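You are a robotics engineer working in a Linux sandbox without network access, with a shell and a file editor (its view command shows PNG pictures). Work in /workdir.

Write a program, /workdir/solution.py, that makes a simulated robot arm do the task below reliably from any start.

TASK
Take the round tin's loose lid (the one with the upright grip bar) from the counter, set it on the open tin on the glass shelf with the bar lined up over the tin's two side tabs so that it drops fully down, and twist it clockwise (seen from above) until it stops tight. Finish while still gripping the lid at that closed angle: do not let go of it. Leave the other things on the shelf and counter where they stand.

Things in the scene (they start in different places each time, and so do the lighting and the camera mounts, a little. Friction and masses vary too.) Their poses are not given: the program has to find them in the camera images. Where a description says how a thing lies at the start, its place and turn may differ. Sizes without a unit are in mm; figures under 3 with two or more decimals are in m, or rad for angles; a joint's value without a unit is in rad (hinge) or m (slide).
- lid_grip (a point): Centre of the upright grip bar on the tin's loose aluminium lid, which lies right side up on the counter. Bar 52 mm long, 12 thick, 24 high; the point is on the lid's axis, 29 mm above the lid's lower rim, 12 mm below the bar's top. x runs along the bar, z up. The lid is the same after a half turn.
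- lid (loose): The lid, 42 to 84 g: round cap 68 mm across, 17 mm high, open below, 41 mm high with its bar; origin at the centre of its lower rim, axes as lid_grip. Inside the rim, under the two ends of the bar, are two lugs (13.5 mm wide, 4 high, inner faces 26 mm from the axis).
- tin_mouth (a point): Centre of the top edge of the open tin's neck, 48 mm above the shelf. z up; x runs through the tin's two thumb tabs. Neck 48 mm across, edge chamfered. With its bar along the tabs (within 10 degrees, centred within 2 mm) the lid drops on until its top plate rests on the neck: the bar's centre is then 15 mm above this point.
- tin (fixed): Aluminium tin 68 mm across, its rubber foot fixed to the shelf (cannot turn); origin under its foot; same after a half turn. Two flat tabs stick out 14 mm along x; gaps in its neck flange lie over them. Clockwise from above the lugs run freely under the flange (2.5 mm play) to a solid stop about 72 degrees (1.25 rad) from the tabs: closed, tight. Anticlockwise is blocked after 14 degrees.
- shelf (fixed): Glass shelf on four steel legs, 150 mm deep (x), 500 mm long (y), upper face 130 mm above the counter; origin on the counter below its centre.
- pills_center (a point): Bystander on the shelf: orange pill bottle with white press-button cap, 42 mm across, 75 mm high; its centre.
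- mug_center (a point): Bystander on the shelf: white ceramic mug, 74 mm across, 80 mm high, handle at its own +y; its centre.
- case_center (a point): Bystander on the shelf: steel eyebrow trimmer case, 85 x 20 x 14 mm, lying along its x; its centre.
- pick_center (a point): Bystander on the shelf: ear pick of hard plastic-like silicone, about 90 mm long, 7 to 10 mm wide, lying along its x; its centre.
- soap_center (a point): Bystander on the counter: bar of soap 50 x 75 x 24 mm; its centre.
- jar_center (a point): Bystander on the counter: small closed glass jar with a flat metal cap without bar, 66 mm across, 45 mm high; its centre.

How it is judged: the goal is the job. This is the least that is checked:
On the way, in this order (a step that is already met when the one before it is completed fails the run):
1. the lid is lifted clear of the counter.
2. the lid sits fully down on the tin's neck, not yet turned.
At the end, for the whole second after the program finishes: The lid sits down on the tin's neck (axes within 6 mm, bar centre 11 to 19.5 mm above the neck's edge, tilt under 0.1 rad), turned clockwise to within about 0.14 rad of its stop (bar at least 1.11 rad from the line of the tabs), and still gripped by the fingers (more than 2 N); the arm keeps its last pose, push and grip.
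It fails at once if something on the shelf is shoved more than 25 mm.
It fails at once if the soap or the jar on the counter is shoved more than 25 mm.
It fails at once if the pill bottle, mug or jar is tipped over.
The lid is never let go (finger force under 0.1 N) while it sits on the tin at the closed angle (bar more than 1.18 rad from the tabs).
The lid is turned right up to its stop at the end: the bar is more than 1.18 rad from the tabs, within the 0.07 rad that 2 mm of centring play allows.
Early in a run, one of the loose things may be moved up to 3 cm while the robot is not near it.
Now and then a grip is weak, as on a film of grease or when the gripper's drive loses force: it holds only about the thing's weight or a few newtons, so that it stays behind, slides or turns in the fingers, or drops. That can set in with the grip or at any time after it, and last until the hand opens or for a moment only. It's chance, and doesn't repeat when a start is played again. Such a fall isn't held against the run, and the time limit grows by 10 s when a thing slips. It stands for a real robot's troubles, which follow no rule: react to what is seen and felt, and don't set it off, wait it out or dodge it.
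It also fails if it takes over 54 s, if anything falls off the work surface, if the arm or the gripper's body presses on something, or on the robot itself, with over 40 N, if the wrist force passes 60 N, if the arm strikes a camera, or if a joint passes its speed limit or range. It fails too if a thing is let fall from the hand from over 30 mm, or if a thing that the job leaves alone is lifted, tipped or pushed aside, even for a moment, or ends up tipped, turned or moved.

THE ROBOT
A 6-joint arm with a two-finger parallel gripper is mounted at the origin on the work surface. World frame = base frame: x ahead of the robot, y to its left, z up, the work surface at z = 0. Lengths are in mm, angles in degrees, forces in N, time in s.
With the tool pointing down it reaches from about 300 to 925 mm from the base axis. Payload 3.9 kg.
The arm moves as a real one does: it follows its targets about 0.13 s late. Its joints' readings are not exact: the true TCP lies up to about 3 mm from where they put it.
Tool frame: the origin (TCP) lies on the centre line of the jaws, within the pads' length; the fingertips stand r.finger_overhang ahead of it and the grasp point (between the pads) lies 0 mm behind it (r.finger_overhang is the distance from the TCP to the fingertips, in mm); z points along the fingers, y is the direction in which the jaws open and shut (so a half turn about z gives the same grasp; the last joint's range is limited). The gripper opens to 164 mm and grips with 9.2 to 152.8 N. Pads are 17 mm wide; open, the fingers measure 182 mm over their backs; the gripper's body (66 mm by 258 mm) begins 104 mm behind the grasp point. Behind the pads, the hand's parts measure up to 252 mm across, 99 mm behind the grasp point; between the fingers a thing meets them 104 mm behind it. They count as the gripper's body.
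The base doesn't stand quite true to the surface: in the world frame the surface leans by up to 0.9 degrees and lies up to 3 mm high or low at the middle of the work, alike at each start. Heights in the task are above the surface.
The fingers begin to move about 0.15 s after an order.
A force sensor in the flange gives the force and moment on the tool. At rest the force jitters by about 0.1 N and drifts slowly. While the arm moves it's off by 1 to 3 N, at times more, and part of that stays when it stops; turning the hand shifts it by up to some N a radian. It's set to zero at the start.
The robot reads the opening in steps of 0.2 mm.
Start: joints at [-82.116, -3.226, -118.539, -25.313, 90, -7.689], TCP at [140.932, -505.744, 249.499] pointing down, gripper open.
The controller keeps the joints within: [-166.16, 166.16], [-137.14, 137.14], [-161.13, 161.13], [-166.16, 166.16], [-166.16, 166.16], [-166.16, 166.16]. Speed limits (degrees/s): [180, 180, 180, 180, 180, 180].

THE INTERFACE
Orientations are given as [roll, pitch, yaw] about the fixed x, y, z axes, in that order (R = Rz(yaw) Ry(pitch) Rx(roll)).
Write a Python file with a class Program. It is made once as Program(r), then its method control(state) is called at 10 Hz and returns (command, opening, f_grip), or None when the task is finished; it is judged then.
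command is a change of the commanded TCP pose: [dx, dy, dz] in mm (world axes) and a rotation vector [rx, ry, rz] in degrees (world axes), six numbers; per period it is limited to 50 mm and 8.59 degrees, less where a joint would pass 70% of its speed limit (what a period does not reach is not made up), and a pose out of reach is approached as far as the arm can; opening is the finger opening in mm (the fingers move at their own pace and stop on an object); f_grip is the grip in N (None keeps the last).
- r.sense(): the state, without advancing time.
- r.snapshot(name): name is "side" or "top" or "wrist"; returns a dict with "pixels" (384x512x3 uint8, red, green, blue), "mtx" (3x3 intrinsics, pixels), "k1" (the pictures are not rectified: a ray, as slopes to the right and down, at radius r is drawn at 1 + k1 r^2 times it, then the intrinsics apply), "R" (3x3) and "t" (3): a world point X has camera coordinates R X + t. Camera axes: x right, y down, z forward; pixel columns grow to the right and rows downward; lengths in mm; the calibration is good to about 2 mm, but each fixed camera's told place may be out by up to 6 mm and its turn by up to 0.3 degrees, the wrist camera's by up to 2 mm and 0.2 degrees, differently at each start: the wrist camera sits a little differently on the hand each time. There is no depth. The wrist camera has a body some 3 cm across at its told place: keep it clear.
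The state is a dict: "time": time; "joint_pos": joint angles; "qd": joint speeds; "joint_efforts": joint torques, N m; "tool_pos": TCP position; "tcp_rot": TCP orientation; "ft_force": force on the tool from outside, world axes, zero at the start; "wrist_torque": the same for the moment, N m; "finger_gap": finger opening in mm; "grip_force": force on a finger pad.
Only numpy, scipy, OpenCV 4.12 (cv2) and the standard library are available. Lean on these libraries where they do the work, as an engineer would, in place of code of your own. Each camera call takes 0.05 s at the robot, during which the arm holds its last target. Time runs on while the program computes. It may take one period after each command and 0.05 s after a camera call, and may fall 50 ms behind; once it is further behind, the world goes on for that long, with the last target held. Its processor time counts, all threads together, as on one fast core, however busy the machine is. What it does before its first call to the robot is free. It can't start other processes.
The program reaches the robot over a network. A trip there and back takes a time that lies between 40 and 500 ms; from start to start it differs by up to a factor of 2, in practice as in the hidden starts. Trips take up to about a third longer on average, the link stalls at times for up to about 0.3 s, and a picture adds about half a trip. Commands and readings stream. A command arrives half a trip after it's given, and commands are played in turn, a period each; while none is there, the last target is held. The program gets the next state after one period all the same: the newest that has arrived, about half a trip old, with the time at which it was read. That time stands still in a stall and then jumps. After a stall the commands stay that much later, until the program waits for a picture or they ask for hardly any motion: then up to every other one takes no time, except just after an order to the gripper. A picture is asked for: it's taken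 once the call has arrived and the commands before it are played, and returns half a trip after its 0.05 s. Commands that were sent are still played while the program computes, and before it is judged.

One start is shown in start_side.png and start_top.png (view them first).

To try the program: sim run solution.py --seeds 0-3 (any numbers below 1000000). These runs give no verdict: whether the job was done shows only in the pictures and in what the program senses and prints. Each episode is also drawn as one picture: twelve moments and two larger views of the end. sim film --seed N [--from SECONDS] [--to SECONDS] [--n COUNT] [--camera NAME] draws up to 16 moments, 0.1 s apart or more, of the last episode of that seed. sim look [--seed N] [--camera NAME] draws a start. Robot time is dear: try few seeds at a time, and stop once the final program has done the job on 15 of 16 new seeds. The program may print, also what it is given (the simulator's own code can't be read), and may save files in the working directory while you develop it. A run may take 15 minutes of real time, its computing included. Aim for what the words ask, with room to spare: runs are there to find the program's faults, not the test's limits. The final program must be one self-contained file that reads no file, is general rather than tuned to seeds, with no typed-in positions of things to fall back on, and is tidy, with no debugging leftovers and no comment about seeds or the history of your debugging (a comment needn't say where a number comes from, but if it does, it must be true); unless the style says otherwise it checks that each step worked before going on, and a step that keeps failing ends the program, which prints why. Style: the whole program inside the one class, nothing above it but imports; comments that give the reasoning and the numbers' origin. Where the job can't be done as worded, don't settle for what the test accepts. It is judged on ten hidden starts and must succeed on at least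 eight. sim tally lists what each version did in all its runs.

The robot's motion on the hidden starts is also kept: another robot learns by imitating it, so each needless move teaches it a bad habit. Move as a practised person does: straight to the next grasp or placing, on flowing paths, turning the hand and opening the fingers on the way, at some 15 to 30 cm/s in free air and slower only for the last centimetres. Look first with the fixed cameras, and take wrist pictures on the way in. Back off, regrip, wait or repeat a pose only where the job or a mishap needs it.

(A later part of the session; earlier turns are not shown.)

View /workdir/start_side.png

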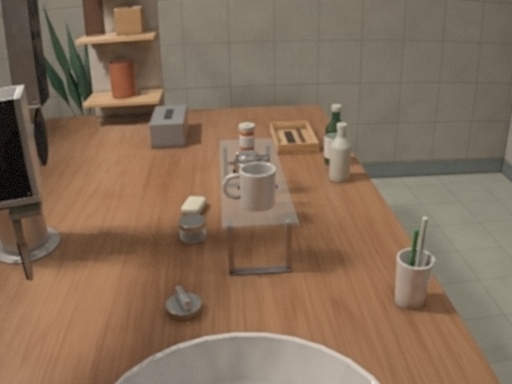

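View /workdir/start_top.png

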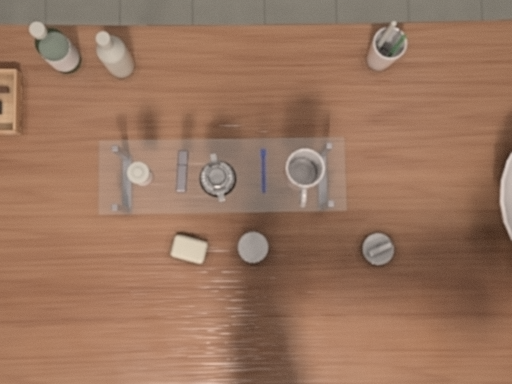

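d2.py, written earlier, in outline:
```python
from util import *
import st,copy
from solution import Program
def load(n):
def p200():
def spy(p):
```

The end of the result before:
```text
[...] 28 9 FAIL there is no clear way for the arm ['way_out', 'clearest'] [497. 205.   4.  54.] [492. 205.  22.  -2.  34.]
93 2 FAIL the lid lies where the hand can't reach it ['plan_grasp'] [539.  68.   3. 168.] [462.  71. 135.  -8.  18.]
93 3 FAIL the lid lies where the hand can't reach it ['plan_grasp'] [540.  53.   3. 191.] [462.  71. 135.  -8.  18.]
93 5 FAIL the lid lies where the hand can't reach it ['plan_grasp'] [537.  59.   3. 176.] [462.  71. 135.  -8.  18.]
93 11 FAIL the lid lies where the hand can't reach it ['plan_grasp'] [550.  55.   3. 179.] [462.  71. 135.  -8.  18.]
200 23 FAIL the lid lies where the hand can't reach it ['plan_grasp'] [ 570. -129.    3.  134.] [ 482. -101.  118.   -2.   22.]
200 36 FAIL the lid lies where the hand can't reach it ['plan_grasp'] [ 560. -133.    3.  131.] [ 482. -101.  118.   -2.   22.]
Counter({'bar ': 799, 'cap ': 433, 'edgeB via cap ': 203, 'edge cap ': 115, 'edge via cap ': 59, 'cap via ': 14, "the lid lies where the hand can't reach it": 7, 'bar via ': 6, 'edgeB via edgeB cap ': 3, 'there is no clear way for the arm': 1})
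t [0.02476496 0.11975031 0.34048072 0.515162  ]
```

```bash
cd /workdir && cat > d5.py <<'E'
from d2 import *
for n in ('93_2','93_11','2_10'):
    p=load(n); P,back,op,w=p.grips('edge',1); r=p.room(P,op); q=P[r.argmax()]; print(n,q); spy(p); p.clearest(p.ways_in(q),op,must=False)
E
sed -i 's/\[::2\]\[:22\]/[::2]/' d2.py; python3 d5.py | cut -c1-200 | head -60
```

```text
93_2 [555.  65.  21. -11. -66.]
best 0.00 12
0
[[808. 798. 788. 779. 769. 759. 750. 740. 731. 722. 713. 704. 695. 686. 678. 669. 661. 652. 644. 636. 628. 620. 613. 605. 598. 590. 583. 576. 569. 562. 555.]
 [ 16.  18.  21.  23.  25.  27.  30.  32.  34.  36.  37.  39.  41.  43.  44.  46.  48.  49.  51.  52.  54.  55.  56.  57.  59.  60.  61.  62.  63.  64.  65.]
 [136. 131. 126. 121. 116. 112. 107. 103.  98.  94.  90.  85.  81.  77.  73.  69.  66.  62.  58.  55.  51.  48.  44.  41.  38.  35.  32.  29.  26.  23.  21.]
 [-11. -11. -11. -11. -11. -11. -11. -11. -11. -11. -11. -11. -11. -11. -11. -11. -11. -11. -11. -11. -11. -11. -11. -11. -11. -11. -11. -11. -11. -11. -11.]
 [-66. -66. -66. -66. -66. -66. -66. -66. -66. -66. -66. -66. -66. -66. -66. -66. -66. -66. -66. -66. -66. -66. -66. -66. -66. -66. -66. -66. -66. -66. -66.]]
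arm  [  0.   0.   0.   0.   0.   0.   0.   0.   0.   0.   0.   0.   0.   0.   0.   0.   0.   0.   0.   0.   0.   0.   0.   0.   0. 141. 141. 141. 141. 141. 141.]
hand [ 0.  0.  0.  0.  0.  0.  0.  0.  0.  0.  0.  0.  0.  0.  0.  0.  0.  0.  0.  0.  0.  0.  0.  0.  0.  0.  0.  0.  7. 14. 16.]
all  [ 0.  0.  0.  0.  0.  0.  0.  0.  0.  0.  0.  0.  0.  0.  0.  0.  0.  0.  0.  0.  0.  0.  0.  0.  0.  0.  0.  0.  7. 14. 16.]
6
[[808. 798. 788. 779. 769. 759. 750. 740. 731. 722. 713. 704. 695. 686. 678. 669. 661. 652. 644. 636. 628. 620. 613. 605. 598. 590. 583. 576. 569. 562. 555.]
 [ 16.  18.  21.  23.  25.  27.  30.  32.  34.  36.  37.  39.  41.  43.  44.  46.  48.  49.  51.  52.  54.  55.  56.  57.  59.  60.  61.  62.  63.  64.  65.]
 [136. 131. 126. 121. 116. 112. 107. 103.  98.  94.  90.  85.  81.  77.  73.  69.  66.  62.  58.  55.  51.  48.  44.  41.  38.  35.  32.  29.  26.  23.  21.]
 [-11. -11. -11. -11. -11. -11. -11. -11. -11. -11. -11. -11. -11. -11. -11. -11. -11. -11. -11. -11. -11. -11. -11. -11. -11. -11. -11. -11. -11. -11. -11.]
 [-20. -22. -24. -26. -29. -31. -33. -35. -37. -39. -40. -42. -44. -45. -47. -49. -50. -52. -53. -54. -56. -57. -58. -59. -60. -62. -63. -63. -64. -65. -66.]]
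arm  [140. 140. 140. 140. 140. 140. 140. 140. 140. 140. 140. 140. 140. 140. 140. 140. 140. 140. 140. 141. 141. 141. 141. 141. 141. 141. 141. 141. 141. 141. 141.]
hand [32. 33. 37. 39. 41. 40. 27. 14.  2.  0.  0.  0.  0.  3.  0.  4. 14. 13.  8.  3.  0.  0.  0.  0.  0.  1.  0.  0.  7. 15. 16.]
all  [32. 33. 37. 39. 41. 40. 27. 14.  2.  0.  0.  0.  0.  3.  0.  4. 14. 13.  8.  3.  0.  0.  0.  0.  0.  1.  0.  0.  7. 15. 16.]
11
[[745. 737. 730. 723. 715. 708. 701. 694. 687. 680. 673. 667. 660. 653. 647. 641. 634. 628. 622. 616. 610. 604. 598. 592. 587. 581. 576. 570. 565. 560. 555.]
 [ 28.  30.  32.  33.  35.  37.  38.  40.  41.  43.  44.  45.  47.  48.  49.  50.  52.  53.  54.  55.  56.  57.  58.  59.  60.  61.  62.  63.  64.  64.  65.]
 [136. 131. 126. 121. 116. 112. 107. 103.  98.  94.  90.  85.  81.  77.  73.  69.  66.  62.  58.  55.  51.  48.  44.  41.  38.  35.  32.  29.  26.  23.  21.]
 [-11. -11. -11. -11. -11. -11. -11. -11. -11. -11. -11. -11. -11. -11. -11. -11. -11. -11. -11. -11. -11. -11. -11. -11. -11. -11. -11. -11. -11. -11. -11.]
 [  0.  -3.  -6. -10. -13. -16. -18. -21. -24. -27. -29. -32. -34. -37. -39. -41. -43. -46. -48. -49. -51. -53. -55. -57. -58. -60. -61. -62. -64. -65. -66.]]
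arm  [139. 139. 139. 139. 139. 139. 139. 139. 139. 139. 139. 139. 140. 140. 140. 140. 140. 140. 140. 140. 140. 140. 141. 141. 141. 141. 141. 141. 141. 141. 141.]
hand [67. 64. 61. 58. 51. 45. 40. 35. 31. 26. 21. 17. 15. 13. 12. 12. 12. 12. 13. 11.  6.  0.  0.  0.  0.  1.  4.  3.  9. 14. 16.]
all  [67. 64. 61. 58. 51. 45. 40. 35. 31. 26. 21. 17. 15. 13. 12. 12. 12. 12. 13. 11.  6.  0.  0.  0.  0.  1.  4.  3.  9. 14. 16.]
93_11 [560.  54.  21.  -8. -64.]
best 0.00 12
0
[[793. 784. 775. 766. 757. 748. 739. 730. 722. 713. 705. 697. 689. 681. 673. 665. 657. 649. 642. 634. 627. 620. 613. 606. 599. 592. 585. 579. 572. 566. 560.]
 [ 21.  23.  24.  26.  27.  29.  30.  32.  33.  34.  35.  37.  38.  39.  40.  41.  42.  43.  44.  45.  46.  47.  48.  49.  50.  50.  51.  52.  53.  53.  54.]
 [136. 131. 126. 121. 116. 112. 107. 103.  98.  94.  90.  86.  81.  77.  74.  70.  66.  62.  58.  55.  51.  48.  45.  41.  38.  35.  32.  29.  26.  23.  21.]
 [ -8.  -8.  -8.  -8.  -8.  -8.  -8.  -8.  -8.  -8.  -8.  -8.  -8.  -8.  -8.  -8.  -8.  -8.  -8.  -8.  -8.  -8.  -8.  -8.  -8.  -8.  -8.  -8.  -8.  -8.  -8.]
 [-64. -64. -64. -64. -64. -64. -64. -64. -64. -64. -64. -64. -64. -64. -64. -64. -64. -64. -64. -64. -64. -64. -64. -64. -64. -64. -64. -64. -64. -64. -64.]]
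arm  [  0.   0.   0.   0.   0.   0.   0.   0.   0.   0.   0.   0.   0.   0.   0.   0.   0.   0.   0.   0.   0.   0.   0.   0. 142. 142. 142. 142. 142. 142. 142.]
hand [ 0.  0.  0.  0.  0.  0.  0.  0.  0.  0.  0.  0.  0.  0.  0.  0.  0.  0.  0.  0.  0.  0.  0.  0.  0.  0.  0.  0.  3.  8. 14.]
all  [ 0.  0.  0.  0.  0.  0.  0.  0.  0.  0.  0.  0.  0.  0.  0.  0.  0.  0.  0.  0.  0.  0.  0.  0.  0.  0.  0.  0.  3.  8. 14.]
6
[[793. 784. 775. 766. 757. 748. 739. 730. 722. 713. 705. 697. 689. 681. 673. 665. 657. 649. 642. 634. 627. 620. 613. 606. 599. 592. 585. 579. 572. 566. 560.]
 [ 21.  23.  24.  26.  27.  29.  30.  32.  33.  34.  35.  37.  38.  39.  40.  41.  42.  43.  44.  45.  46.  47.  48.  49.  50.  50.  51.  52.  53.  53.  54.]
 [136. 131. 126. 121. 116. 112. 107. 103.  98.  94.  90.  86.  81.  77.  74.  70.  66.  62.  58.  55.  51.  48.  45.  41.  38.  35.  32.  29.  26.  23.  21.]
 [ -8.  -8.  -8.  -8.  -8.  -8.  -8.  -8.  -8.  -8.  -8.  -8.  -8.  -8.  -8.  -8.  -8.  -8.  -8.  -8.  -8.  -8.  -8.  -8.  -8.  -8.  -8.  -8.  -8.  -8.  -8.]
 [-19. -21. -24. -26. -28. -30. -32. -34. -36. -37. -39. -41. -42. -44. -46. -47. -49. -50. -51. -53. -54. -55. -56. -58. -59. -60. -61. -62. -62. -63. -64.]]
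arm  [141. 141. 141. 141. 141. 141. 141. 141. 141. 141. 141. 141. 141. 141. 141. 141. 141. 141. 141. 141. 141. 141. 141. 142. 142. 142. 142. 142. 142. 142. 142.]
hand [50. 53. 55. 57. 51. 39. 27. 16.  5.  0.  0.  0.  0.  8.  7.  4. 12. 21. 16. 11.  6.  2.  0.  0.  0.  0.  4.  4.  2.  7. 14.]
all  [50. 53. 55. 57. 51. 39. 27. 16.  5.  0.  0.  0.  0.  8.  7.  4. 12. 21. 16. 11.  6.  2.  0.  0.  0.  0.  4.  4.  2.  7. 14.]
11
[[735. 728. 721. 714. 707. 701. 694. 688. 681. 675. 669. 662. 656. 650. 644. 638. 633. 627. 621. 616. 610. 605. 599. 594. 589. 584. 579. 574. 569. 564. 560.]
 [ 29.  30.  32.  33.  34.  35.  36.  37.  38.  39.  40.  41.  42.  42.  43.  44.  45.  46.  46.  47.  48.  48.  49.  50.  50.  51.  52.  52.  53.  53.  54.]
 [136. 131. 126. 121. 116. 112. 107. 103.  98.  94.  90.  86.  81.  77.  74.  70.  66.  62.  58.  55.  51.  48.  45.  41.  38.  35.  32.  29.  26.  23.  21.]
 [ -8.  -8.  -8.  -8.  -8.  -8.  -8.  -8.  -8.  -8.  -8.  -8.  -8.  -8.  -8.  -8.  -8.  -8.  -8.  -8.  -8.  -8.  -8.  -8.  -8.  -8.  -8.  -8.  -8.  -8.  -8.]
 [  0.  -3.  -6.  -9. -12. -15. -18. -21. -23. -26. -28. -31. -33. -36. -38. -40. -42. -44. -46. -48. -50. -52. -53. -55. -56. -58. -59. -60. -62. -63. -64.]]
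arm  [140. 140. 140. 140. 140. 140. 140. 140. 141. 141. 141. 141. 141. 141. 141. 141. 141. 141. 141. 141. 141. 141. 141. 141. 141. 142. 142. 142. 142. 142. 142.]
hand [63. 61. 58. 52. 46. 41. 36. 32. 28. 24. 19. 15. 13. 12. 11. 11. 11. 12. 13. 14. 10.  7.  1.  0.  0.  3.  6.  9.  5.  8. 14.]
all  [63. 61. 58. 52. 46. 41. 36. 32. 28. 24. 19. 15. 13. 12. 11. 11. 11. 12. 13. 14. 10.  7.  1.  0.  0.  3.  6.  9.  5.  8. 14.]
2_10 [ 539. -234.   21.    6.  -66.]
best 0.00 12
```

```bash
cd /workdir && sim run solution.py --seeds 209-214 | grep -vE "printed|drawn"; sim tally | tail -1
```

```text
seed 209: ran (29.35 s, 0.48 s of it while the program computed)
  peaks (forces smoothed over 0.04 s; joint_speed as a share of its limit): {'wrist_N': 19.4, 'joint_speed': 0.54}
      0.0 s  lid at [564.  77.   3.  48.], tin at [ 566. -200.    3.   37.]
      6.6 s  edge grip at [528. 100.  24.  -4.  30.], 9 mm clear
      7.5 s  the lid slipped out of the pinch
     14.6 s  edge grip at [606. 100.  21.  -4. -54.], 18 mm clear
     18.1 s  cap grip at [704.  96.  17.  -4.  -8.], 22 mm clear
     24.9 s  lid down, -2.7 mm from the seat as seen, slid 0.0 mm
     27.9 s  lid turned 74.1 degrees; stop felt: True; slipped: False
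seed 210: ran (19.0 s, 0.43 s of it while the program computed)
  peaks (forces smoothed over 0.04 s; joint_speed as a share of its limit): {'wrist_N': 15.59, 'joint_speed': 0.54}
      0.0 s  lid at [501.  87.   4.  72.], tin at [ 567. -202.    3.  173.]
      5.6 s  edge grip at [487. 118.  22.   1.  24.], 4 mm clear
      8.0 s  cap grip at [467. 118.  21.   1.  20.], 15 mm clear
     14.6 s  lid down, -0.6 mm from the seat as seen, slid 0.0 mm
     17.5 s  lid turned 73.3 degrees; stop felt: True; slipped: False
seed 211: ran (19.03 s, 0.17 s of it while the program computed)
  peaks (forces smoothed over 0.04 s; joint_speed as a share of its limit): {'wrist_N': 22.4, 'joint_speed': 0.55}
      0.0 s  lid at [525. 186.   3.  84.], tin at [620.  91.   2.  13.]
      6.0 s  cap grip at [540. 214.  20.   1.  20.], 17 mm clear
     12.8 s  the pads slide down the resting lid
     12.8 s  taking a fresh hold
     14.6 s  lid down, -0.4 mm from the seat as seen, slid 0.0 mm
     17.6 s  lid turned 74.1 degrees; stop felt: True; slipped: False
seed 212: ran (15.5 s, 0.17 s of it while the program computed)
  peaks (forces smoothed over 0.04 s; joint_speed as a share of its limit): {'wrist_N': 17.63, 'joint_speed': 0.48}
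      0.0 s  lid at [ 502. -165.    4.  164.], tin at [601. 162.   2.  26.]
      4.7 s  bar grip at [ 503. -159.   39.  -16.   24.], 16 mm clear
     10.9 s  lid down, +0.5 mm from the seat as seen, slid 0.0 mm
     14.0 s  lid turned 74.9 degrees; stop felt: True; slipped: False
seed 213: ran (15.26 s, 0.22 s of it while the program computed)
  peaks (forces smoothed over 0.04 s; joint_speed as a share of its limit): {'wrist_N': 15.96, 'joint_speed': 0.4}
      0.0 s  lid at [500.  79.   4. 152.], tin at [636. -80.   2. 104.]
      5.5 s  bar grip at [502.  60.  38. -28.  14.], 16 mm clear
     10.8 s  lid down, +4.7 mm from the seat as seen, slid 0.0 mm
     13.8 s  lid turned 73.3 degrees; stop felt: True; slipped: False
seed 214: ran (14.93 s, 0.09 s of it while the program computed)
  peaks (forces smoothed over 0.04 s; joint_speed as a share of its limit): {'wrist_N': 21.2, 'joint_speed': 0.37}
      0.0 s  lid at [441. -44.   5. 124.], tin at [705. -69.   1.  99.]
      4.6 s  bar grip at [425. -39.  37. -54.   0.], 34 mm clear
     10.5 s  lid down, +2.1 mm from the seat as seen, slid 0.0 mm
     13.4 s  lid turned 73.3 degrees; stop felt: True; slipped: False
6 run
version 24, solution.py as it stands: 6 runs, on seeds 209-214; peak wrist force 22 N, highest fall 0 mm, largest shift of a thing to be left alone 0 mm
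```

```bash
cd /workdir && sim run solution.py --seeds 215-220 | grep -vE "printed|drawn"; sim tally | tail -1
```

```text
seed 215: ran (15.73 s, 0.1 s of it while the program computed)
  peaks (forces smoothed over 0.04 s; joint_speed as a share of its limit): {'wrist_N': 16.55, 'joint_speed': 0.36}
      0.0 s  lid at [480.  38.   4.  24.], tin at [ 681. -164.    2.   14.]
      4.9 s  bar grip at [467.  23.  35.  27.   0.], 41 mm clear
     11.1 s  lid down, +0.1 mm from the seat as seen, slid 0.0 mm
     14.2 s  lid turned 74.9 degrees; stop felt: True; slipped: False
seed 216: ran (21.26 s, 0.22 s of it while the program computed)
  peaks (forces smoothed over 0.04 s; joint_speed as a share of its limit): {'wrist_N': 13.21, 'joint_speed': 0.47}
      0.0 s  lid at [549.  89.   3.  28.], tin at [674. 152.   1. 173.]
      5.6 s  bar grip at [550.  74.  39.  28.  27.], 16 mm clear
      6.8 s  the lid has slipped in the fingers
     11.2 s  bar grip at [550.  74.  40.  26.  20.], 16 mm clear
     16.7 s  lid down, +2.4 mm from the seat as seen, slid 0.0 mm
     19.6 s  lid turned 73.3 degrees; stop felt: True; slipped: False
seed 217: ran (17.36 s, 0.15 s of it while the program computed)
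  peaks (forces smoothed over 0.04 s; joint_speed as a share of its limit): {'wrist_N': 26.76, 'joint_speed': 0.42}
      0.0 s  lid at [438. 323.   4. 124.], tin at [700. -95.   1.  42.]
      6.2 s  bar grip at [459. 337.  35. -56.   0.], 57 mm clear
     12.7 s  lid down, +2.3 mm from the seat as seen, slid 0.0 mm
     15.8 s  lid turned 74.9 degrees; stop felt: True; slipped: False
seed 218: ran (16.48 s, 0.15 s of it while the program computed)
  peaks (forces smoothed over 0.04 s; joint_speed as a share of its limit): {'wrist_N': 10.44, 'joint_speed': 0.36}
      0.0 s  lid at [491. 252.   3.   0.], tin at [607. -25.   2. 113.]
      6.0 s  bar grip at [472. 242.  36.  -0.   0.], 29 mm clear
     12.0 s  lid down, +1.4 mm from the seat as seen, slid 0.0 mm
     14.9 s  lid turned 73.3 degrees; stop felt: True; slipped: False
seed 219: ran (14.57 s, 0.12 s of it while the program computed)
  peaks (forces smoothed over 0.04 s; joint_speed as a share of its limit): {'wrist_N': 11.47, 'joint_speed': 0.36}
      0.0 s  lid at [ 411. -298.    5.  104.], tin at [635.  25.   2. 124.]
      3.8 s  bar grip at [ 408. -320.   39.  -79.    0.], 63 mm clear
     10.2 s  lid down, +1.5 mm from the seat as seen, slid 0.0 mm
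     13.1 s  lid turned 73.3 degrees; stop felt: True; slipped: False
seed 220: ran (15.09 s, 0.06 s of it while the program computed)
  peaks (forces smoothed over 0.04 s; joint_speed as a share of its limit): {'wrist_N': 20.63, 'joint_speed': 0.38}
      0.0 s  lid at [ 539. -310.    4.    8.], tin at [610.  50.   2.  87.]
      4.1 s  bar grip at [ 540. -311.   38.    8.    8.], 16 mm clear
     10.7 s  lid down, +0.8 mm from the seat as seen, slid 0.0 mm
     13.6 s  lid turned 73.3 degrees; stop felt: True; slipped: False
6 run
version 24, solution.py as it stands: 12 runs, on seeds 209-220; peak wrist force 27 N, highest fall 0 mm, largest shift of a thing to be left alone 0 mm
```

```bash
cd /workdir && sim run solution.py --seeds 221-226 | grep -vE "printed|drawn"; sim tally | tail -1; python3 - <<'E'
import cv2,glob,numpy as np,os
T=[]
for s in range(211,227):
    f=max(glob.glob(f'pics/film_*_{s}.png'),key=os.path.getmtime); im=cv2.imread(f)[675:,:600][130:330,180:420]
    im=cv2.resize(im,None,fx=1.6,fy=1.6,interpolation=cv2.INTER_CUBIC); cv2.putText(im,str(s),(5,25),0,.8,(0,255,255),2); T.append(im)
cv2.imwrite('v.png',np.vstack([np.hstack(T[i:i+4]) for i in range(0,16,4)]))
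E
```

View /workdir/v.png

```text
seed 221: ran (15.7 s, 0.25 s of it while the program computed)
  peaks (forces smoothed over 0.04 s; joint_speed as a share of its limit): {'wrist_N': 12.97, 'joint_speed': 0.55}
      0.0 s  lid at [491.  40.   4. 156.], tin at [593.  85.   2. 125.]
      5.5 s  bar grip at [483.  47.  39. -22.  24.], 15 mm clear
     11.3 s  lid down, +1.1 mm from the seat as seen, slid 0.0 mm
     14.2 s  lid turned 73.3 degrees; stop felt: True; slipped: False
seed 222: ran (21.22 s, 0.15 s of it while the program computed)
  peaks (forces smoothed over 0.04 s; joint_speed as a share of its limit): {'wrist_N': 17.58, 'joint_speed': 0.38}
      0.0 s  lid at [512. 208.   3.   0.], tin at [660.  68.   1.   7.]
      6.0 s  bar grip at [530. 225.  36.  -1.   8.], 20 mm clear
      7.3 s  the lid has slipped in the fingers
     10.8 s  bar grip at [529. 224.  36.  -2.   8.], 20 mm clear
     16.7 s  lid down, -0.2 mm from the seat as seen, slid 0.0 mm
     19.7 s  lid turned 74.1 degrees; stop felt: True; slipped: False
seed 223: ran (23.07 s, 0.37 s of it while the program computed)
  peaks (forces smoothed over 0.04 s; joint_speed as a share of its limit): {'wrist_N': 20.16, 'joint_speed': 0.52}
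      0.0 s  lid at [570. -18.   3.  12.], tin at [566. 106.   3.  26.]
      7.9 s  edge grip at [559. -16.  20.  -2. -58.], 19 mm clear
     12.1 s  cap grip at [671. -19.  17.  -2.  -8.], 21 mm clear
     18.8 s  lid down, -1.9 mm from the seat as seen, slid 0.0 mm
     21.6 s  lid turned 72.5 degrees; stop felt: True; slipped: False
seed 224: ran (16.2 s, 0.19 s of it while the program computed)
  peaks (forces smoothed over 0.04 s; joint_speed as a share of its limit): {'wrist_N': 14.14, 'joint_speed': 0.53}
      0.0 s  lid at [476. 239.   4.  24.], tin at [568.  71.   3.  74.]
      6.2 s  cap grip at [490. 217.  20. -43.   4.], 20 mm clear
     11.9 s  lid down, +3.0 mm from the seat as seen, slid 0.0 mm
     14.7 s  lid turned 72.5 degrees; stop felt: True; slipped: False
seed 225: ran (15.16 s, 0.15 s of it while the program computed)
  peaks (forces smoothed over 0.04 s; joint_speed as a share of its limit): {'wrist_N': 19.56, 'joint_speed': 0.36}
      0.0 s  lid at [ 430. -141.    5.   96.], tin at [621.  66.   2.  38.]
      4.6 s  cap grip at [ 425. -162.   22.  -32.    0.], 22 mm clear
     10.8 s  lid down, +2.5 mm from the seat as seen, slid 0.0 mm
     13.7 s  lid turned 73.3 degrees; stop felt: True; slipped: False
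seed 226: ran (17.42 s, 0.15 s of it while the program computed)
  peaks (forces smoothed over 0.04 s; joint_speed as a share of its limit): {'wrist_N': 11.2, 'joint_speed': 0.36}
      0.0 s  lid at [473. 235.   4. 120.], tin at [ 576. -246.    3.  102.]
      6.2 s  bar grip at [442. 244.  36. -62.   0.], 26 mm clear
     13.0 s  lid down, +1.6 mm from the seat as seen, slid 0.0 mm
     15.9 s  lid turned 73.3 degrees; stop felt: True; slipped: False
6 run
version 24, solution.py as it stands: 18 runs, on seeds 209-226; peak wrist force 27 N, highest fall 0 mm, largest shift of a thing to be left alone 0 mm
```

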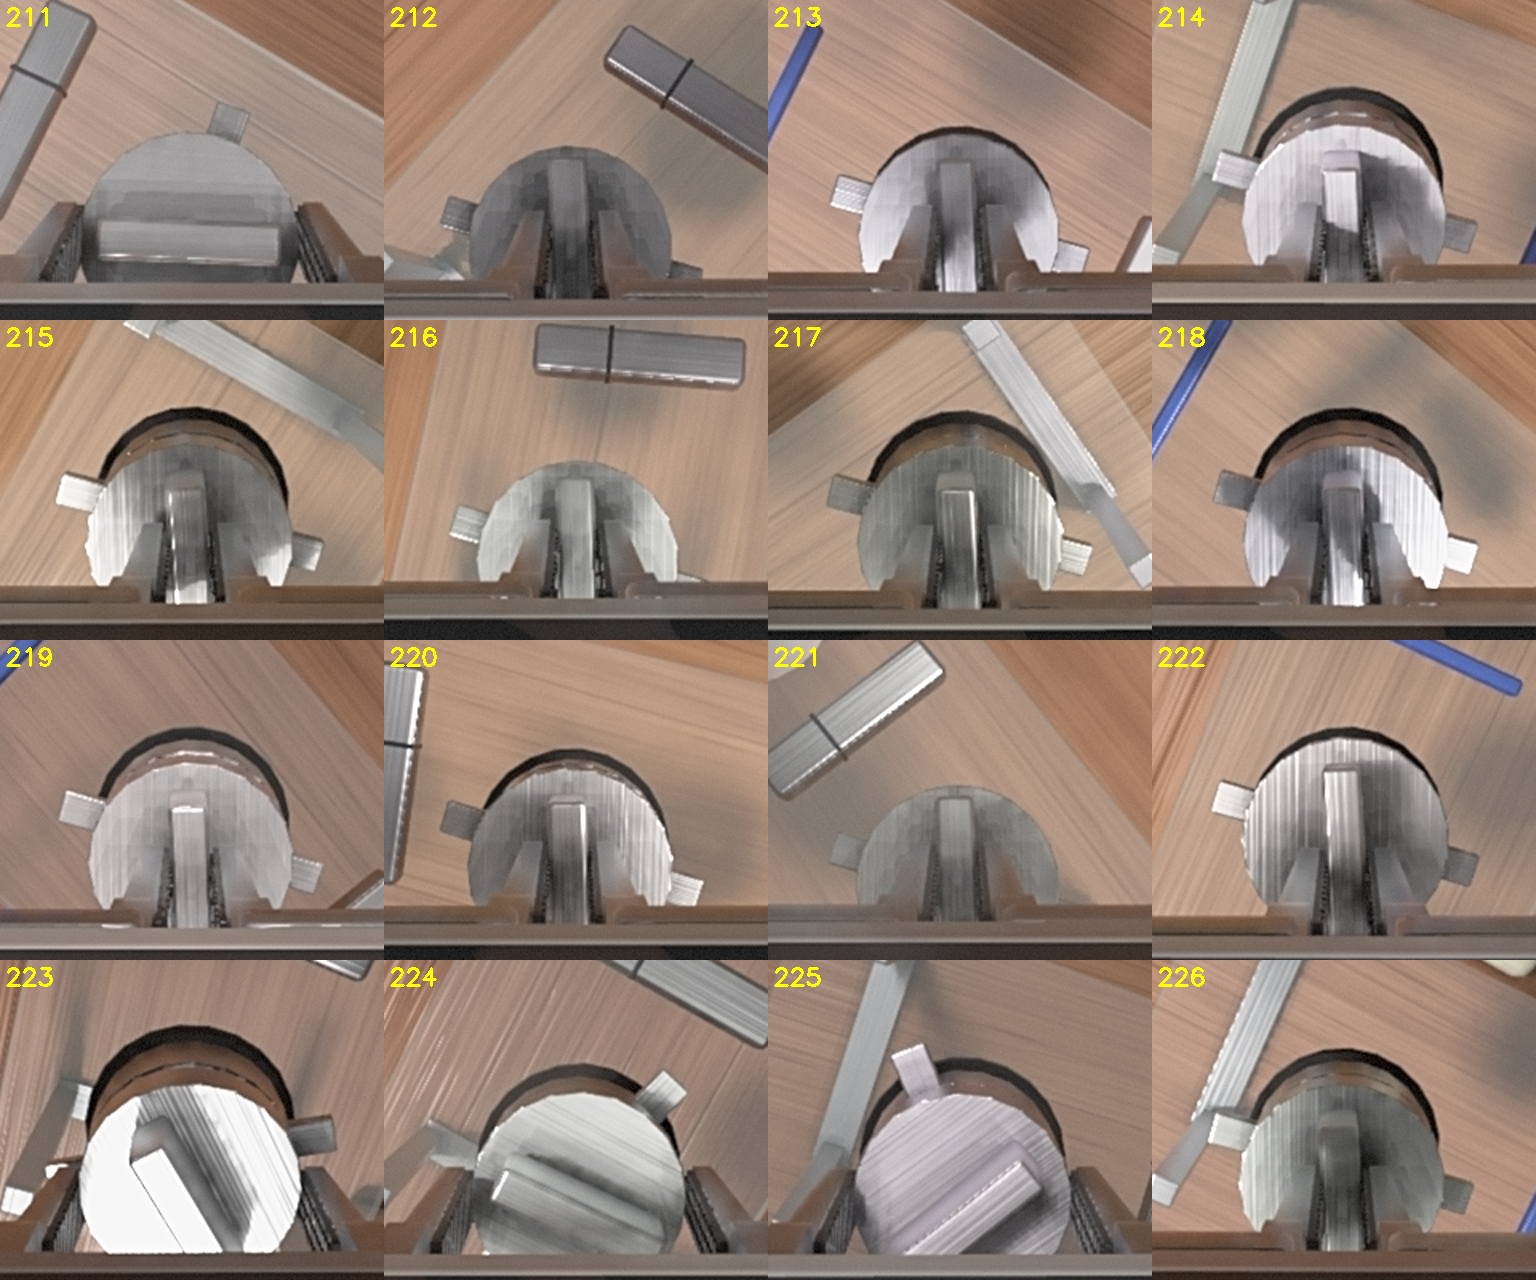

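```bash
cd /workdir && grep -nE "seed|debug|open\(|TODO|pickle" solution.py; wc -l solution.py; python3 - <<'E'
import re
s=open('solution.py').read()
print([n for n in re.findall(r'def (\w+)',s) if len(re.findall(r'\b'+n+r'\b',s))<2])
E
sed -n '/def survey/,$p' solution.py; sim tally | tail -16
```

```text
1131 solution.py
['__init__']
    def survey(self):
        """Finds all things from above, and the wrist camera's place on the hand."""
        wrist, top = self.r.snapshot("wrist"), self.picture("top")
        hand = Rotation.from_euler("xyz", self.state["tcp_rot"], degrees=True).as_matrix()
        self.mount = wrist["R"] @ hand, wrist["R"] @ self.state["tool_pos"] + wrist["t"]
        self.home = self.pose.copy()

        # The shelf is sought all over the counter that the arm reaches in front of it.
        shelf, _ = self.search(top, self.shelf_model, np.array([590.0, 0, 0, 0]), (200, 300), (5, 30), range(-8, 9, 2))
        shelf, _ = self.search(top, self.shelf_model, shelf, (12, 240), (3, 4), (-1, 0, 1))
        self.shelf, sure = self.search(top, self.shelf_model, shelf, 3, 1, np.arange(-1, 1.1, 0.25))
        if sure < 0.12:
            raise self.Failure("the shelf is not to be seen")
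        mug, _ = self.search(top, self.mug_model, self.shelf, (45, 230), 3)
        self.mug, _ = self.search(top, self.handle_model, mug, 0, 1, range(0, 360, 5))
        self.hide(top, self.mug, 42, (self.SHELF_TOP, self.TALLEST))
        tin, _ = self.search(top, self.tin_model, self.shelf, (45, 230), 3)
        tin, sure = self.search(top, self.tin_model, tin, 3, 1)
        self.tin, _ = self.search(top, self.tabs_model, tin, 2, 2, range(0, 180, 4))
        if sure < 0.08:
            raise self.Failure("the tin is not to be seen")
        for thing in (self.shelf, self.mug, self.tin):
            thing[2] = self.surface(thing)
        self.find_lid_from_above(top)
        self.find_clutter(top)
        self.map_obstacles()

    @staticmethod
    def counter_grid():
        return np.stack(np.meshgrid(np.arange(260, 925, 4), np.arange(-450, 451, 4), 0.0), -1).squeeze()

    def find_lid_from_above(self, top):
        """The jar's cap and the soap are discs of the lid's size too, but have no bar."""
        places = self.counter_grid().reshape(-1, 3)
        # A disc counts only if all that shows of it is nearly as blue-grey as the tin.
        rgb = cv2.GaussianBlur(top["pixels"].astype("f4") + 5, (0, 0), 1.2)
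        blue = np.log(rgb[..., 2] / rgb[..., 0])
        metal = np.median(self.values(top, blue, self.tin[:3] + self.ring(25, self.MOUTH)[:, :3]))
        filled = np.float32(blue > 0.72 * metal + 0.28 * np.median(blue))
        for thing, height in ((self.mug, self.TALLEST), (self.tin, self.MOUTH)):
            self.hide(top, thing, 41, (self.SHELF_TOP, height))
            cv2.fillConvexPoly(filled, self.outline(top, thing, 39, (self.SHELF_TOP, height)), 1)
        disc = cv2.getStructuringElement(cv2.MORPH_ELLIPSE, (29, 29))
        filled = cv2.filter2D(filled, -1, disc / disc.sum())
        x, y, _ = ((places - self.shelf[:3]) @ self.spin(self.shelf[3])).T
        free = (np.abs(x) > 80) | (np.abs(np.abs(y) - 210) > 38)        # of the shelf's legs
        likely = places[(self.values(top, filled, places + [0, 0, self.CAP_HEIGHT]) > 0.88) & free & (x < 140)]
        scores = self.score(top, self.cap_model, likely, 0)
        discs = []
        while len(discs) < 4 and scores.max(initial=0) > 0.08:
            disc, round_ = self.search(top, self.cap_model, np.r_[likely[scores.argmax()], 0], 4, 1)
            scores[np.linalg.norm(likely - disc[:3], axis=1) < 55] = 0
            disc, bar = self.find_bar(top, disc)
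            if all(np.linalg.norm(disc[:2] - decoy) > 45 for decoy in self.decoys):
                discs.append((min(round_, 0.2) * bar, disc))
        if not discs:
            raise self.Failure("the lid is not to be seen")
        self.lid, *others = (disc for _, disc in sorted(discs, key=lambda disc: -disc[0]))
        self.decoys = self.decoys or [disc[:2] for disc in others]
        self.lid[2], self.level = self.surface(self.lid), 0
        self.report(f"lid at {self.lid.round()}, tin at {self.tin.round()}")

    def find_clutter(self, top):
        """Whatever else stands out from the wood, off the shelf, is an obstacle: as low as the
        soap if it is yellowish, else as tall as the jar, or as a bottle if behind the shelf."""
        level = np.uint8(np.clip(200 * (top["grey"] + 1), 0, 255))
        mask = np.uint8(cv2.subtract(level, cv2.medianBlur(level, 71)) > 32)
        corners = np.array([(x, y, 128) for x in (-79, 79) for y in (-254, 254)]) @ self.spin(self.shelf[3]).T
        cv2.fillConvexPoly(mask, cv2.convexHull(self.project(top, corners + self.shelf[:3]).round().astype("i4")), 0)
        cv2.fillConvexPoly(mask, self.outline(top, self.lid, 38, (0, self.CAP_HEIGHT)), 0)
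        count, labels = cv2.connectedComponents(cv2.morphologyEx(mask, cv2.MORPH_OPEN, np.ones((7, 7), "u1")))
        yellow = np.log((top["pixels"][..., 1] + 5.0) / (top["pixels"][..., 2] + 5.0))
        neutral = np.median(self.values(top, yellow, self.tin[:3] + self.ring(25, self.MOUTH)[:, :3]))
        grid = self.counter_grid()
        owners = self.values(top, labels, grid.reshape(-1, 3) + [0, 0, 35]).reshape(grid.shape[:2])
        points = [np.empty((0, 3))]
        for label in set(range(1, count)) & set(owners.flat):
            # Grown by 4 mm for the camera's error, and dotted too closely for a finger to pass.
            area = cv2.dilate(np.uint8(owners == label), cv2.getStructuringElement(cv2.MORPH_CROSS, (3, 3)))
            columns, rows = np.vstack(cv2.findContours(area, cv2.RETR_EXTERNAL, cv2.CHAIN_APPROX_NONE)[0])[:, 0].T
            rim, inside = grid[rows, columns], grid[::4, ::4][area[::4, ::4] > 0]
            if ((rim - self.shelf[:3]) @ self.spin(self.shelf[3]))[:, 0].mean() > 0:
                points += [rim[::6] + [0, 0, z] for z in range(40, 201, 40)]
            elif np.percentile(yellow[labels == label], 20) > neutral + 0.035:
                points += [rim[::2] + [0, 0, 29], inside + [0, 0, 29]]
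            else:
                points += [rim[::2] + [0, 0, 26], rim[1::2] + [0, 0, 50], inside + [0, 0, 50]]
        self.clutter = np.vstack(points)

    def find_lid_closely(self, shot, span=45):
        """Finds the lid again in a wrist picture, as it may have been moved 30 mm."""
        level = self.surface(self.lid) + self.level
        lid, _ = self.search(shot, self.lid_model[::3], np.r_[self.lid[:2], level, 0], span, 1.5)
        lid, sure = self.refine(shot, self.lid_model, lid)
        # Without a bar it is the jar; but deep under the glass the bar hardly shows.
        if sure < 0.13 or (self.find_bar(shot, lid)[1] < 0.035 and not self.grasp["behind"]):
            return False
        # The fingertips must not hit what the lid lies on. On the tin, it may lie on the flange.
        lid[2] = np.clip(lid[2], level - 2, level + (15 if self.level == self.SEAT else 3))
        self.lid = np.r_[lid[:3], self.bar_yaw(shot, lid[:3], np.arange(0, 180, 3))]
        self.hide(shot, lid, 37, (0, self.CAP_HEIGHT))
        if not self.level:
            self.find_shelf_closely(shot)
        self.map_obstacles()
        return True

    def find_shelf_closely(self, shot):
        """The top camera places all things up to a centimetre off, and alike. The shelf's front
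        edge and its ends, as far as they show in a wrist picture, tell by how much."""
        shelf, sure = self.search(shot, self.front_model, self.shelf, (16, 0), 0.5, np.arange(-0.75, 0.8, 0.25))
        if sure < (0.15 if self.grasp["behind"] else 0.06):
            shelf = self.shelf
        along, sure = self.search(shot, self.ends_model, shelf, (0, 14), 0.5)
        if sure > 0.06:
            shelf = along
        for places in (self.mug, self.tin, self.clutter):
            places[..., :2] += shelf[:2] - self.shelf[:2]
        self.shelf = shelf

    def find_lid_on_shelf(self, shot):
        """Looks for a fallen lid on the tin if its neck is covered, else on the glass around it."""
        covered = self.search(shot, self.neck_model, self.tin, 8, 1, (-4, 0, 4))[1] < 0.125
        if not covered:
            self.hide(shot, self.tin, 41, (self.SHELF_TOP, self.MOUTH))
        self.lid[:2], self.level = self.tin[:2], self.SEAT if covered else self.SHELF_TOP
        if self.find_lid_closely(shot, span=20 if covered else 120):
            self.report(f"the lid lies on the {'tin' if covered else 'shelf'}")
            return True
        return False

    def find_lid_in_hand(self, shot, check=False):
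        """Measures the held lid from the TCP, in a frame in which it lies level. The camera's
        error is then in this and in the tin's place alike, and cancels. The lid shows best on
        the counter, so a later check takes a new place only if that fits clearly better."""
        held = dict(shot, R=self.mount[0] @ self.axes(self.grasp["pose"] * [0, 0, 0, 0, 1]).T, t=self.mount[1])
        lid, sure = self.refine(held, self.lid_model, self.search(
            held, self.lid_model, self.in_hand, (12 if check else 6, 3), 1)[0], firm=0.0003 if check else 0.002)
        if check and (sure < 1.5 * self.score(held, self.lid_model, self.in_hand[:3], 0)[0]
                      or np.linalg.norm((lid - self.in_hand)[:3]) < 2):
            lid = self.in_hand
        if sure < 0.05:
            return False
        if self.grasp["kind"] == "bar" and self.holding(0.5):
            yaw = 0
        else:
            yaw = self.bar_yaw(held, lid[:3], self.in_hand[3] + np.arange(-87, 88, 3), self.in_hand[3])
        self.in_hand = np.r_[lid[:3], yaw]
        if not check:
            self.first_hold = self.in_hand.copy()
        self.hide(held, lid, 37, (0, self.CAP_HEIGHT))
        return True

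    def find_tin_closely(self, shot):
        tin, _ = self.search(shot, self.neck_model[::2], self.tin, 20, 1)
        tin, _ = self.search(shot, self.neck_model, tin, 1, 1, range(-21, 22, 3))
        self.tin, sure = self.refine(shot, self.neck_model, tin)
        if sure < 0.05:
            raise self.Failure("the tin's neck is not to be seen")
versions 1-12: 29 runs
version 13, dev.py: 1 runs, on seeds 106; peak wrist force 18 N, highest fall 1 mm, largest shift of a thing to be left alone 0 mm
version 14, dev.py: 1 runs, on seeds 104; peak wrist force 16 N, highest fall 0 mm, largest shift of a thing to be left alone 0 mm
version 15, dev.py: 1 runs, on seeds 103; peak wrist force 3 N, highest fall 131 mm, largest shift of a thing to be left alone 0 mm
version 16, dev.py: 1 runs, on seeds 106; peak wrist force 21 N, highest fall 0 mm, largest shift of a thing to be left alone 0 mm
version 17, dev.py: 1 runs, on seeds 101; peak wrist force 21 N, highest fall 0 mm, largest shift of a thing to be left alone 0 mm
version 18, dev.py: 1 runs, on seeds 105; peak wrist force 21 N, highest fall 0 mm, largest shift of a thing to be left alone 0 mm
version 19, solution.py: 4 runs, on seeds 200-203; peak wrist force 21 N, highest fall 0 mm, largest shift of a thing to be left alone 25 mm
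version 20, dev.py: 1 runs, on seeds 200; peak wrist force 19 N, highest fall 0 mm, largest shift of a thing to be left alone 48 mm
version 21, solution.py: 4 runs, on seeds 200,204-206; peak wrist force 31 N, highest fall 0 mm, largest shift of a thing to be left alone 0 mm
version 22, solution.py: 5 runs, on seeds 200,207-210; peak wrist force 29 N, highest fall 0 mm, largest shift of a thing to be left alone 0 mm
version 23, dev.py: 2 runs, on seeds 209-210; peak wrist force 30 N, highest fall 4 mm, largest shift of a thing to be left alone 0 mm
version 24, solution.py as it stands: 18 runs, on seeds 209-226; peak wrist force 27 N, highest fall 0 mm, largest shift of a thing to be left alone 0 mm
```

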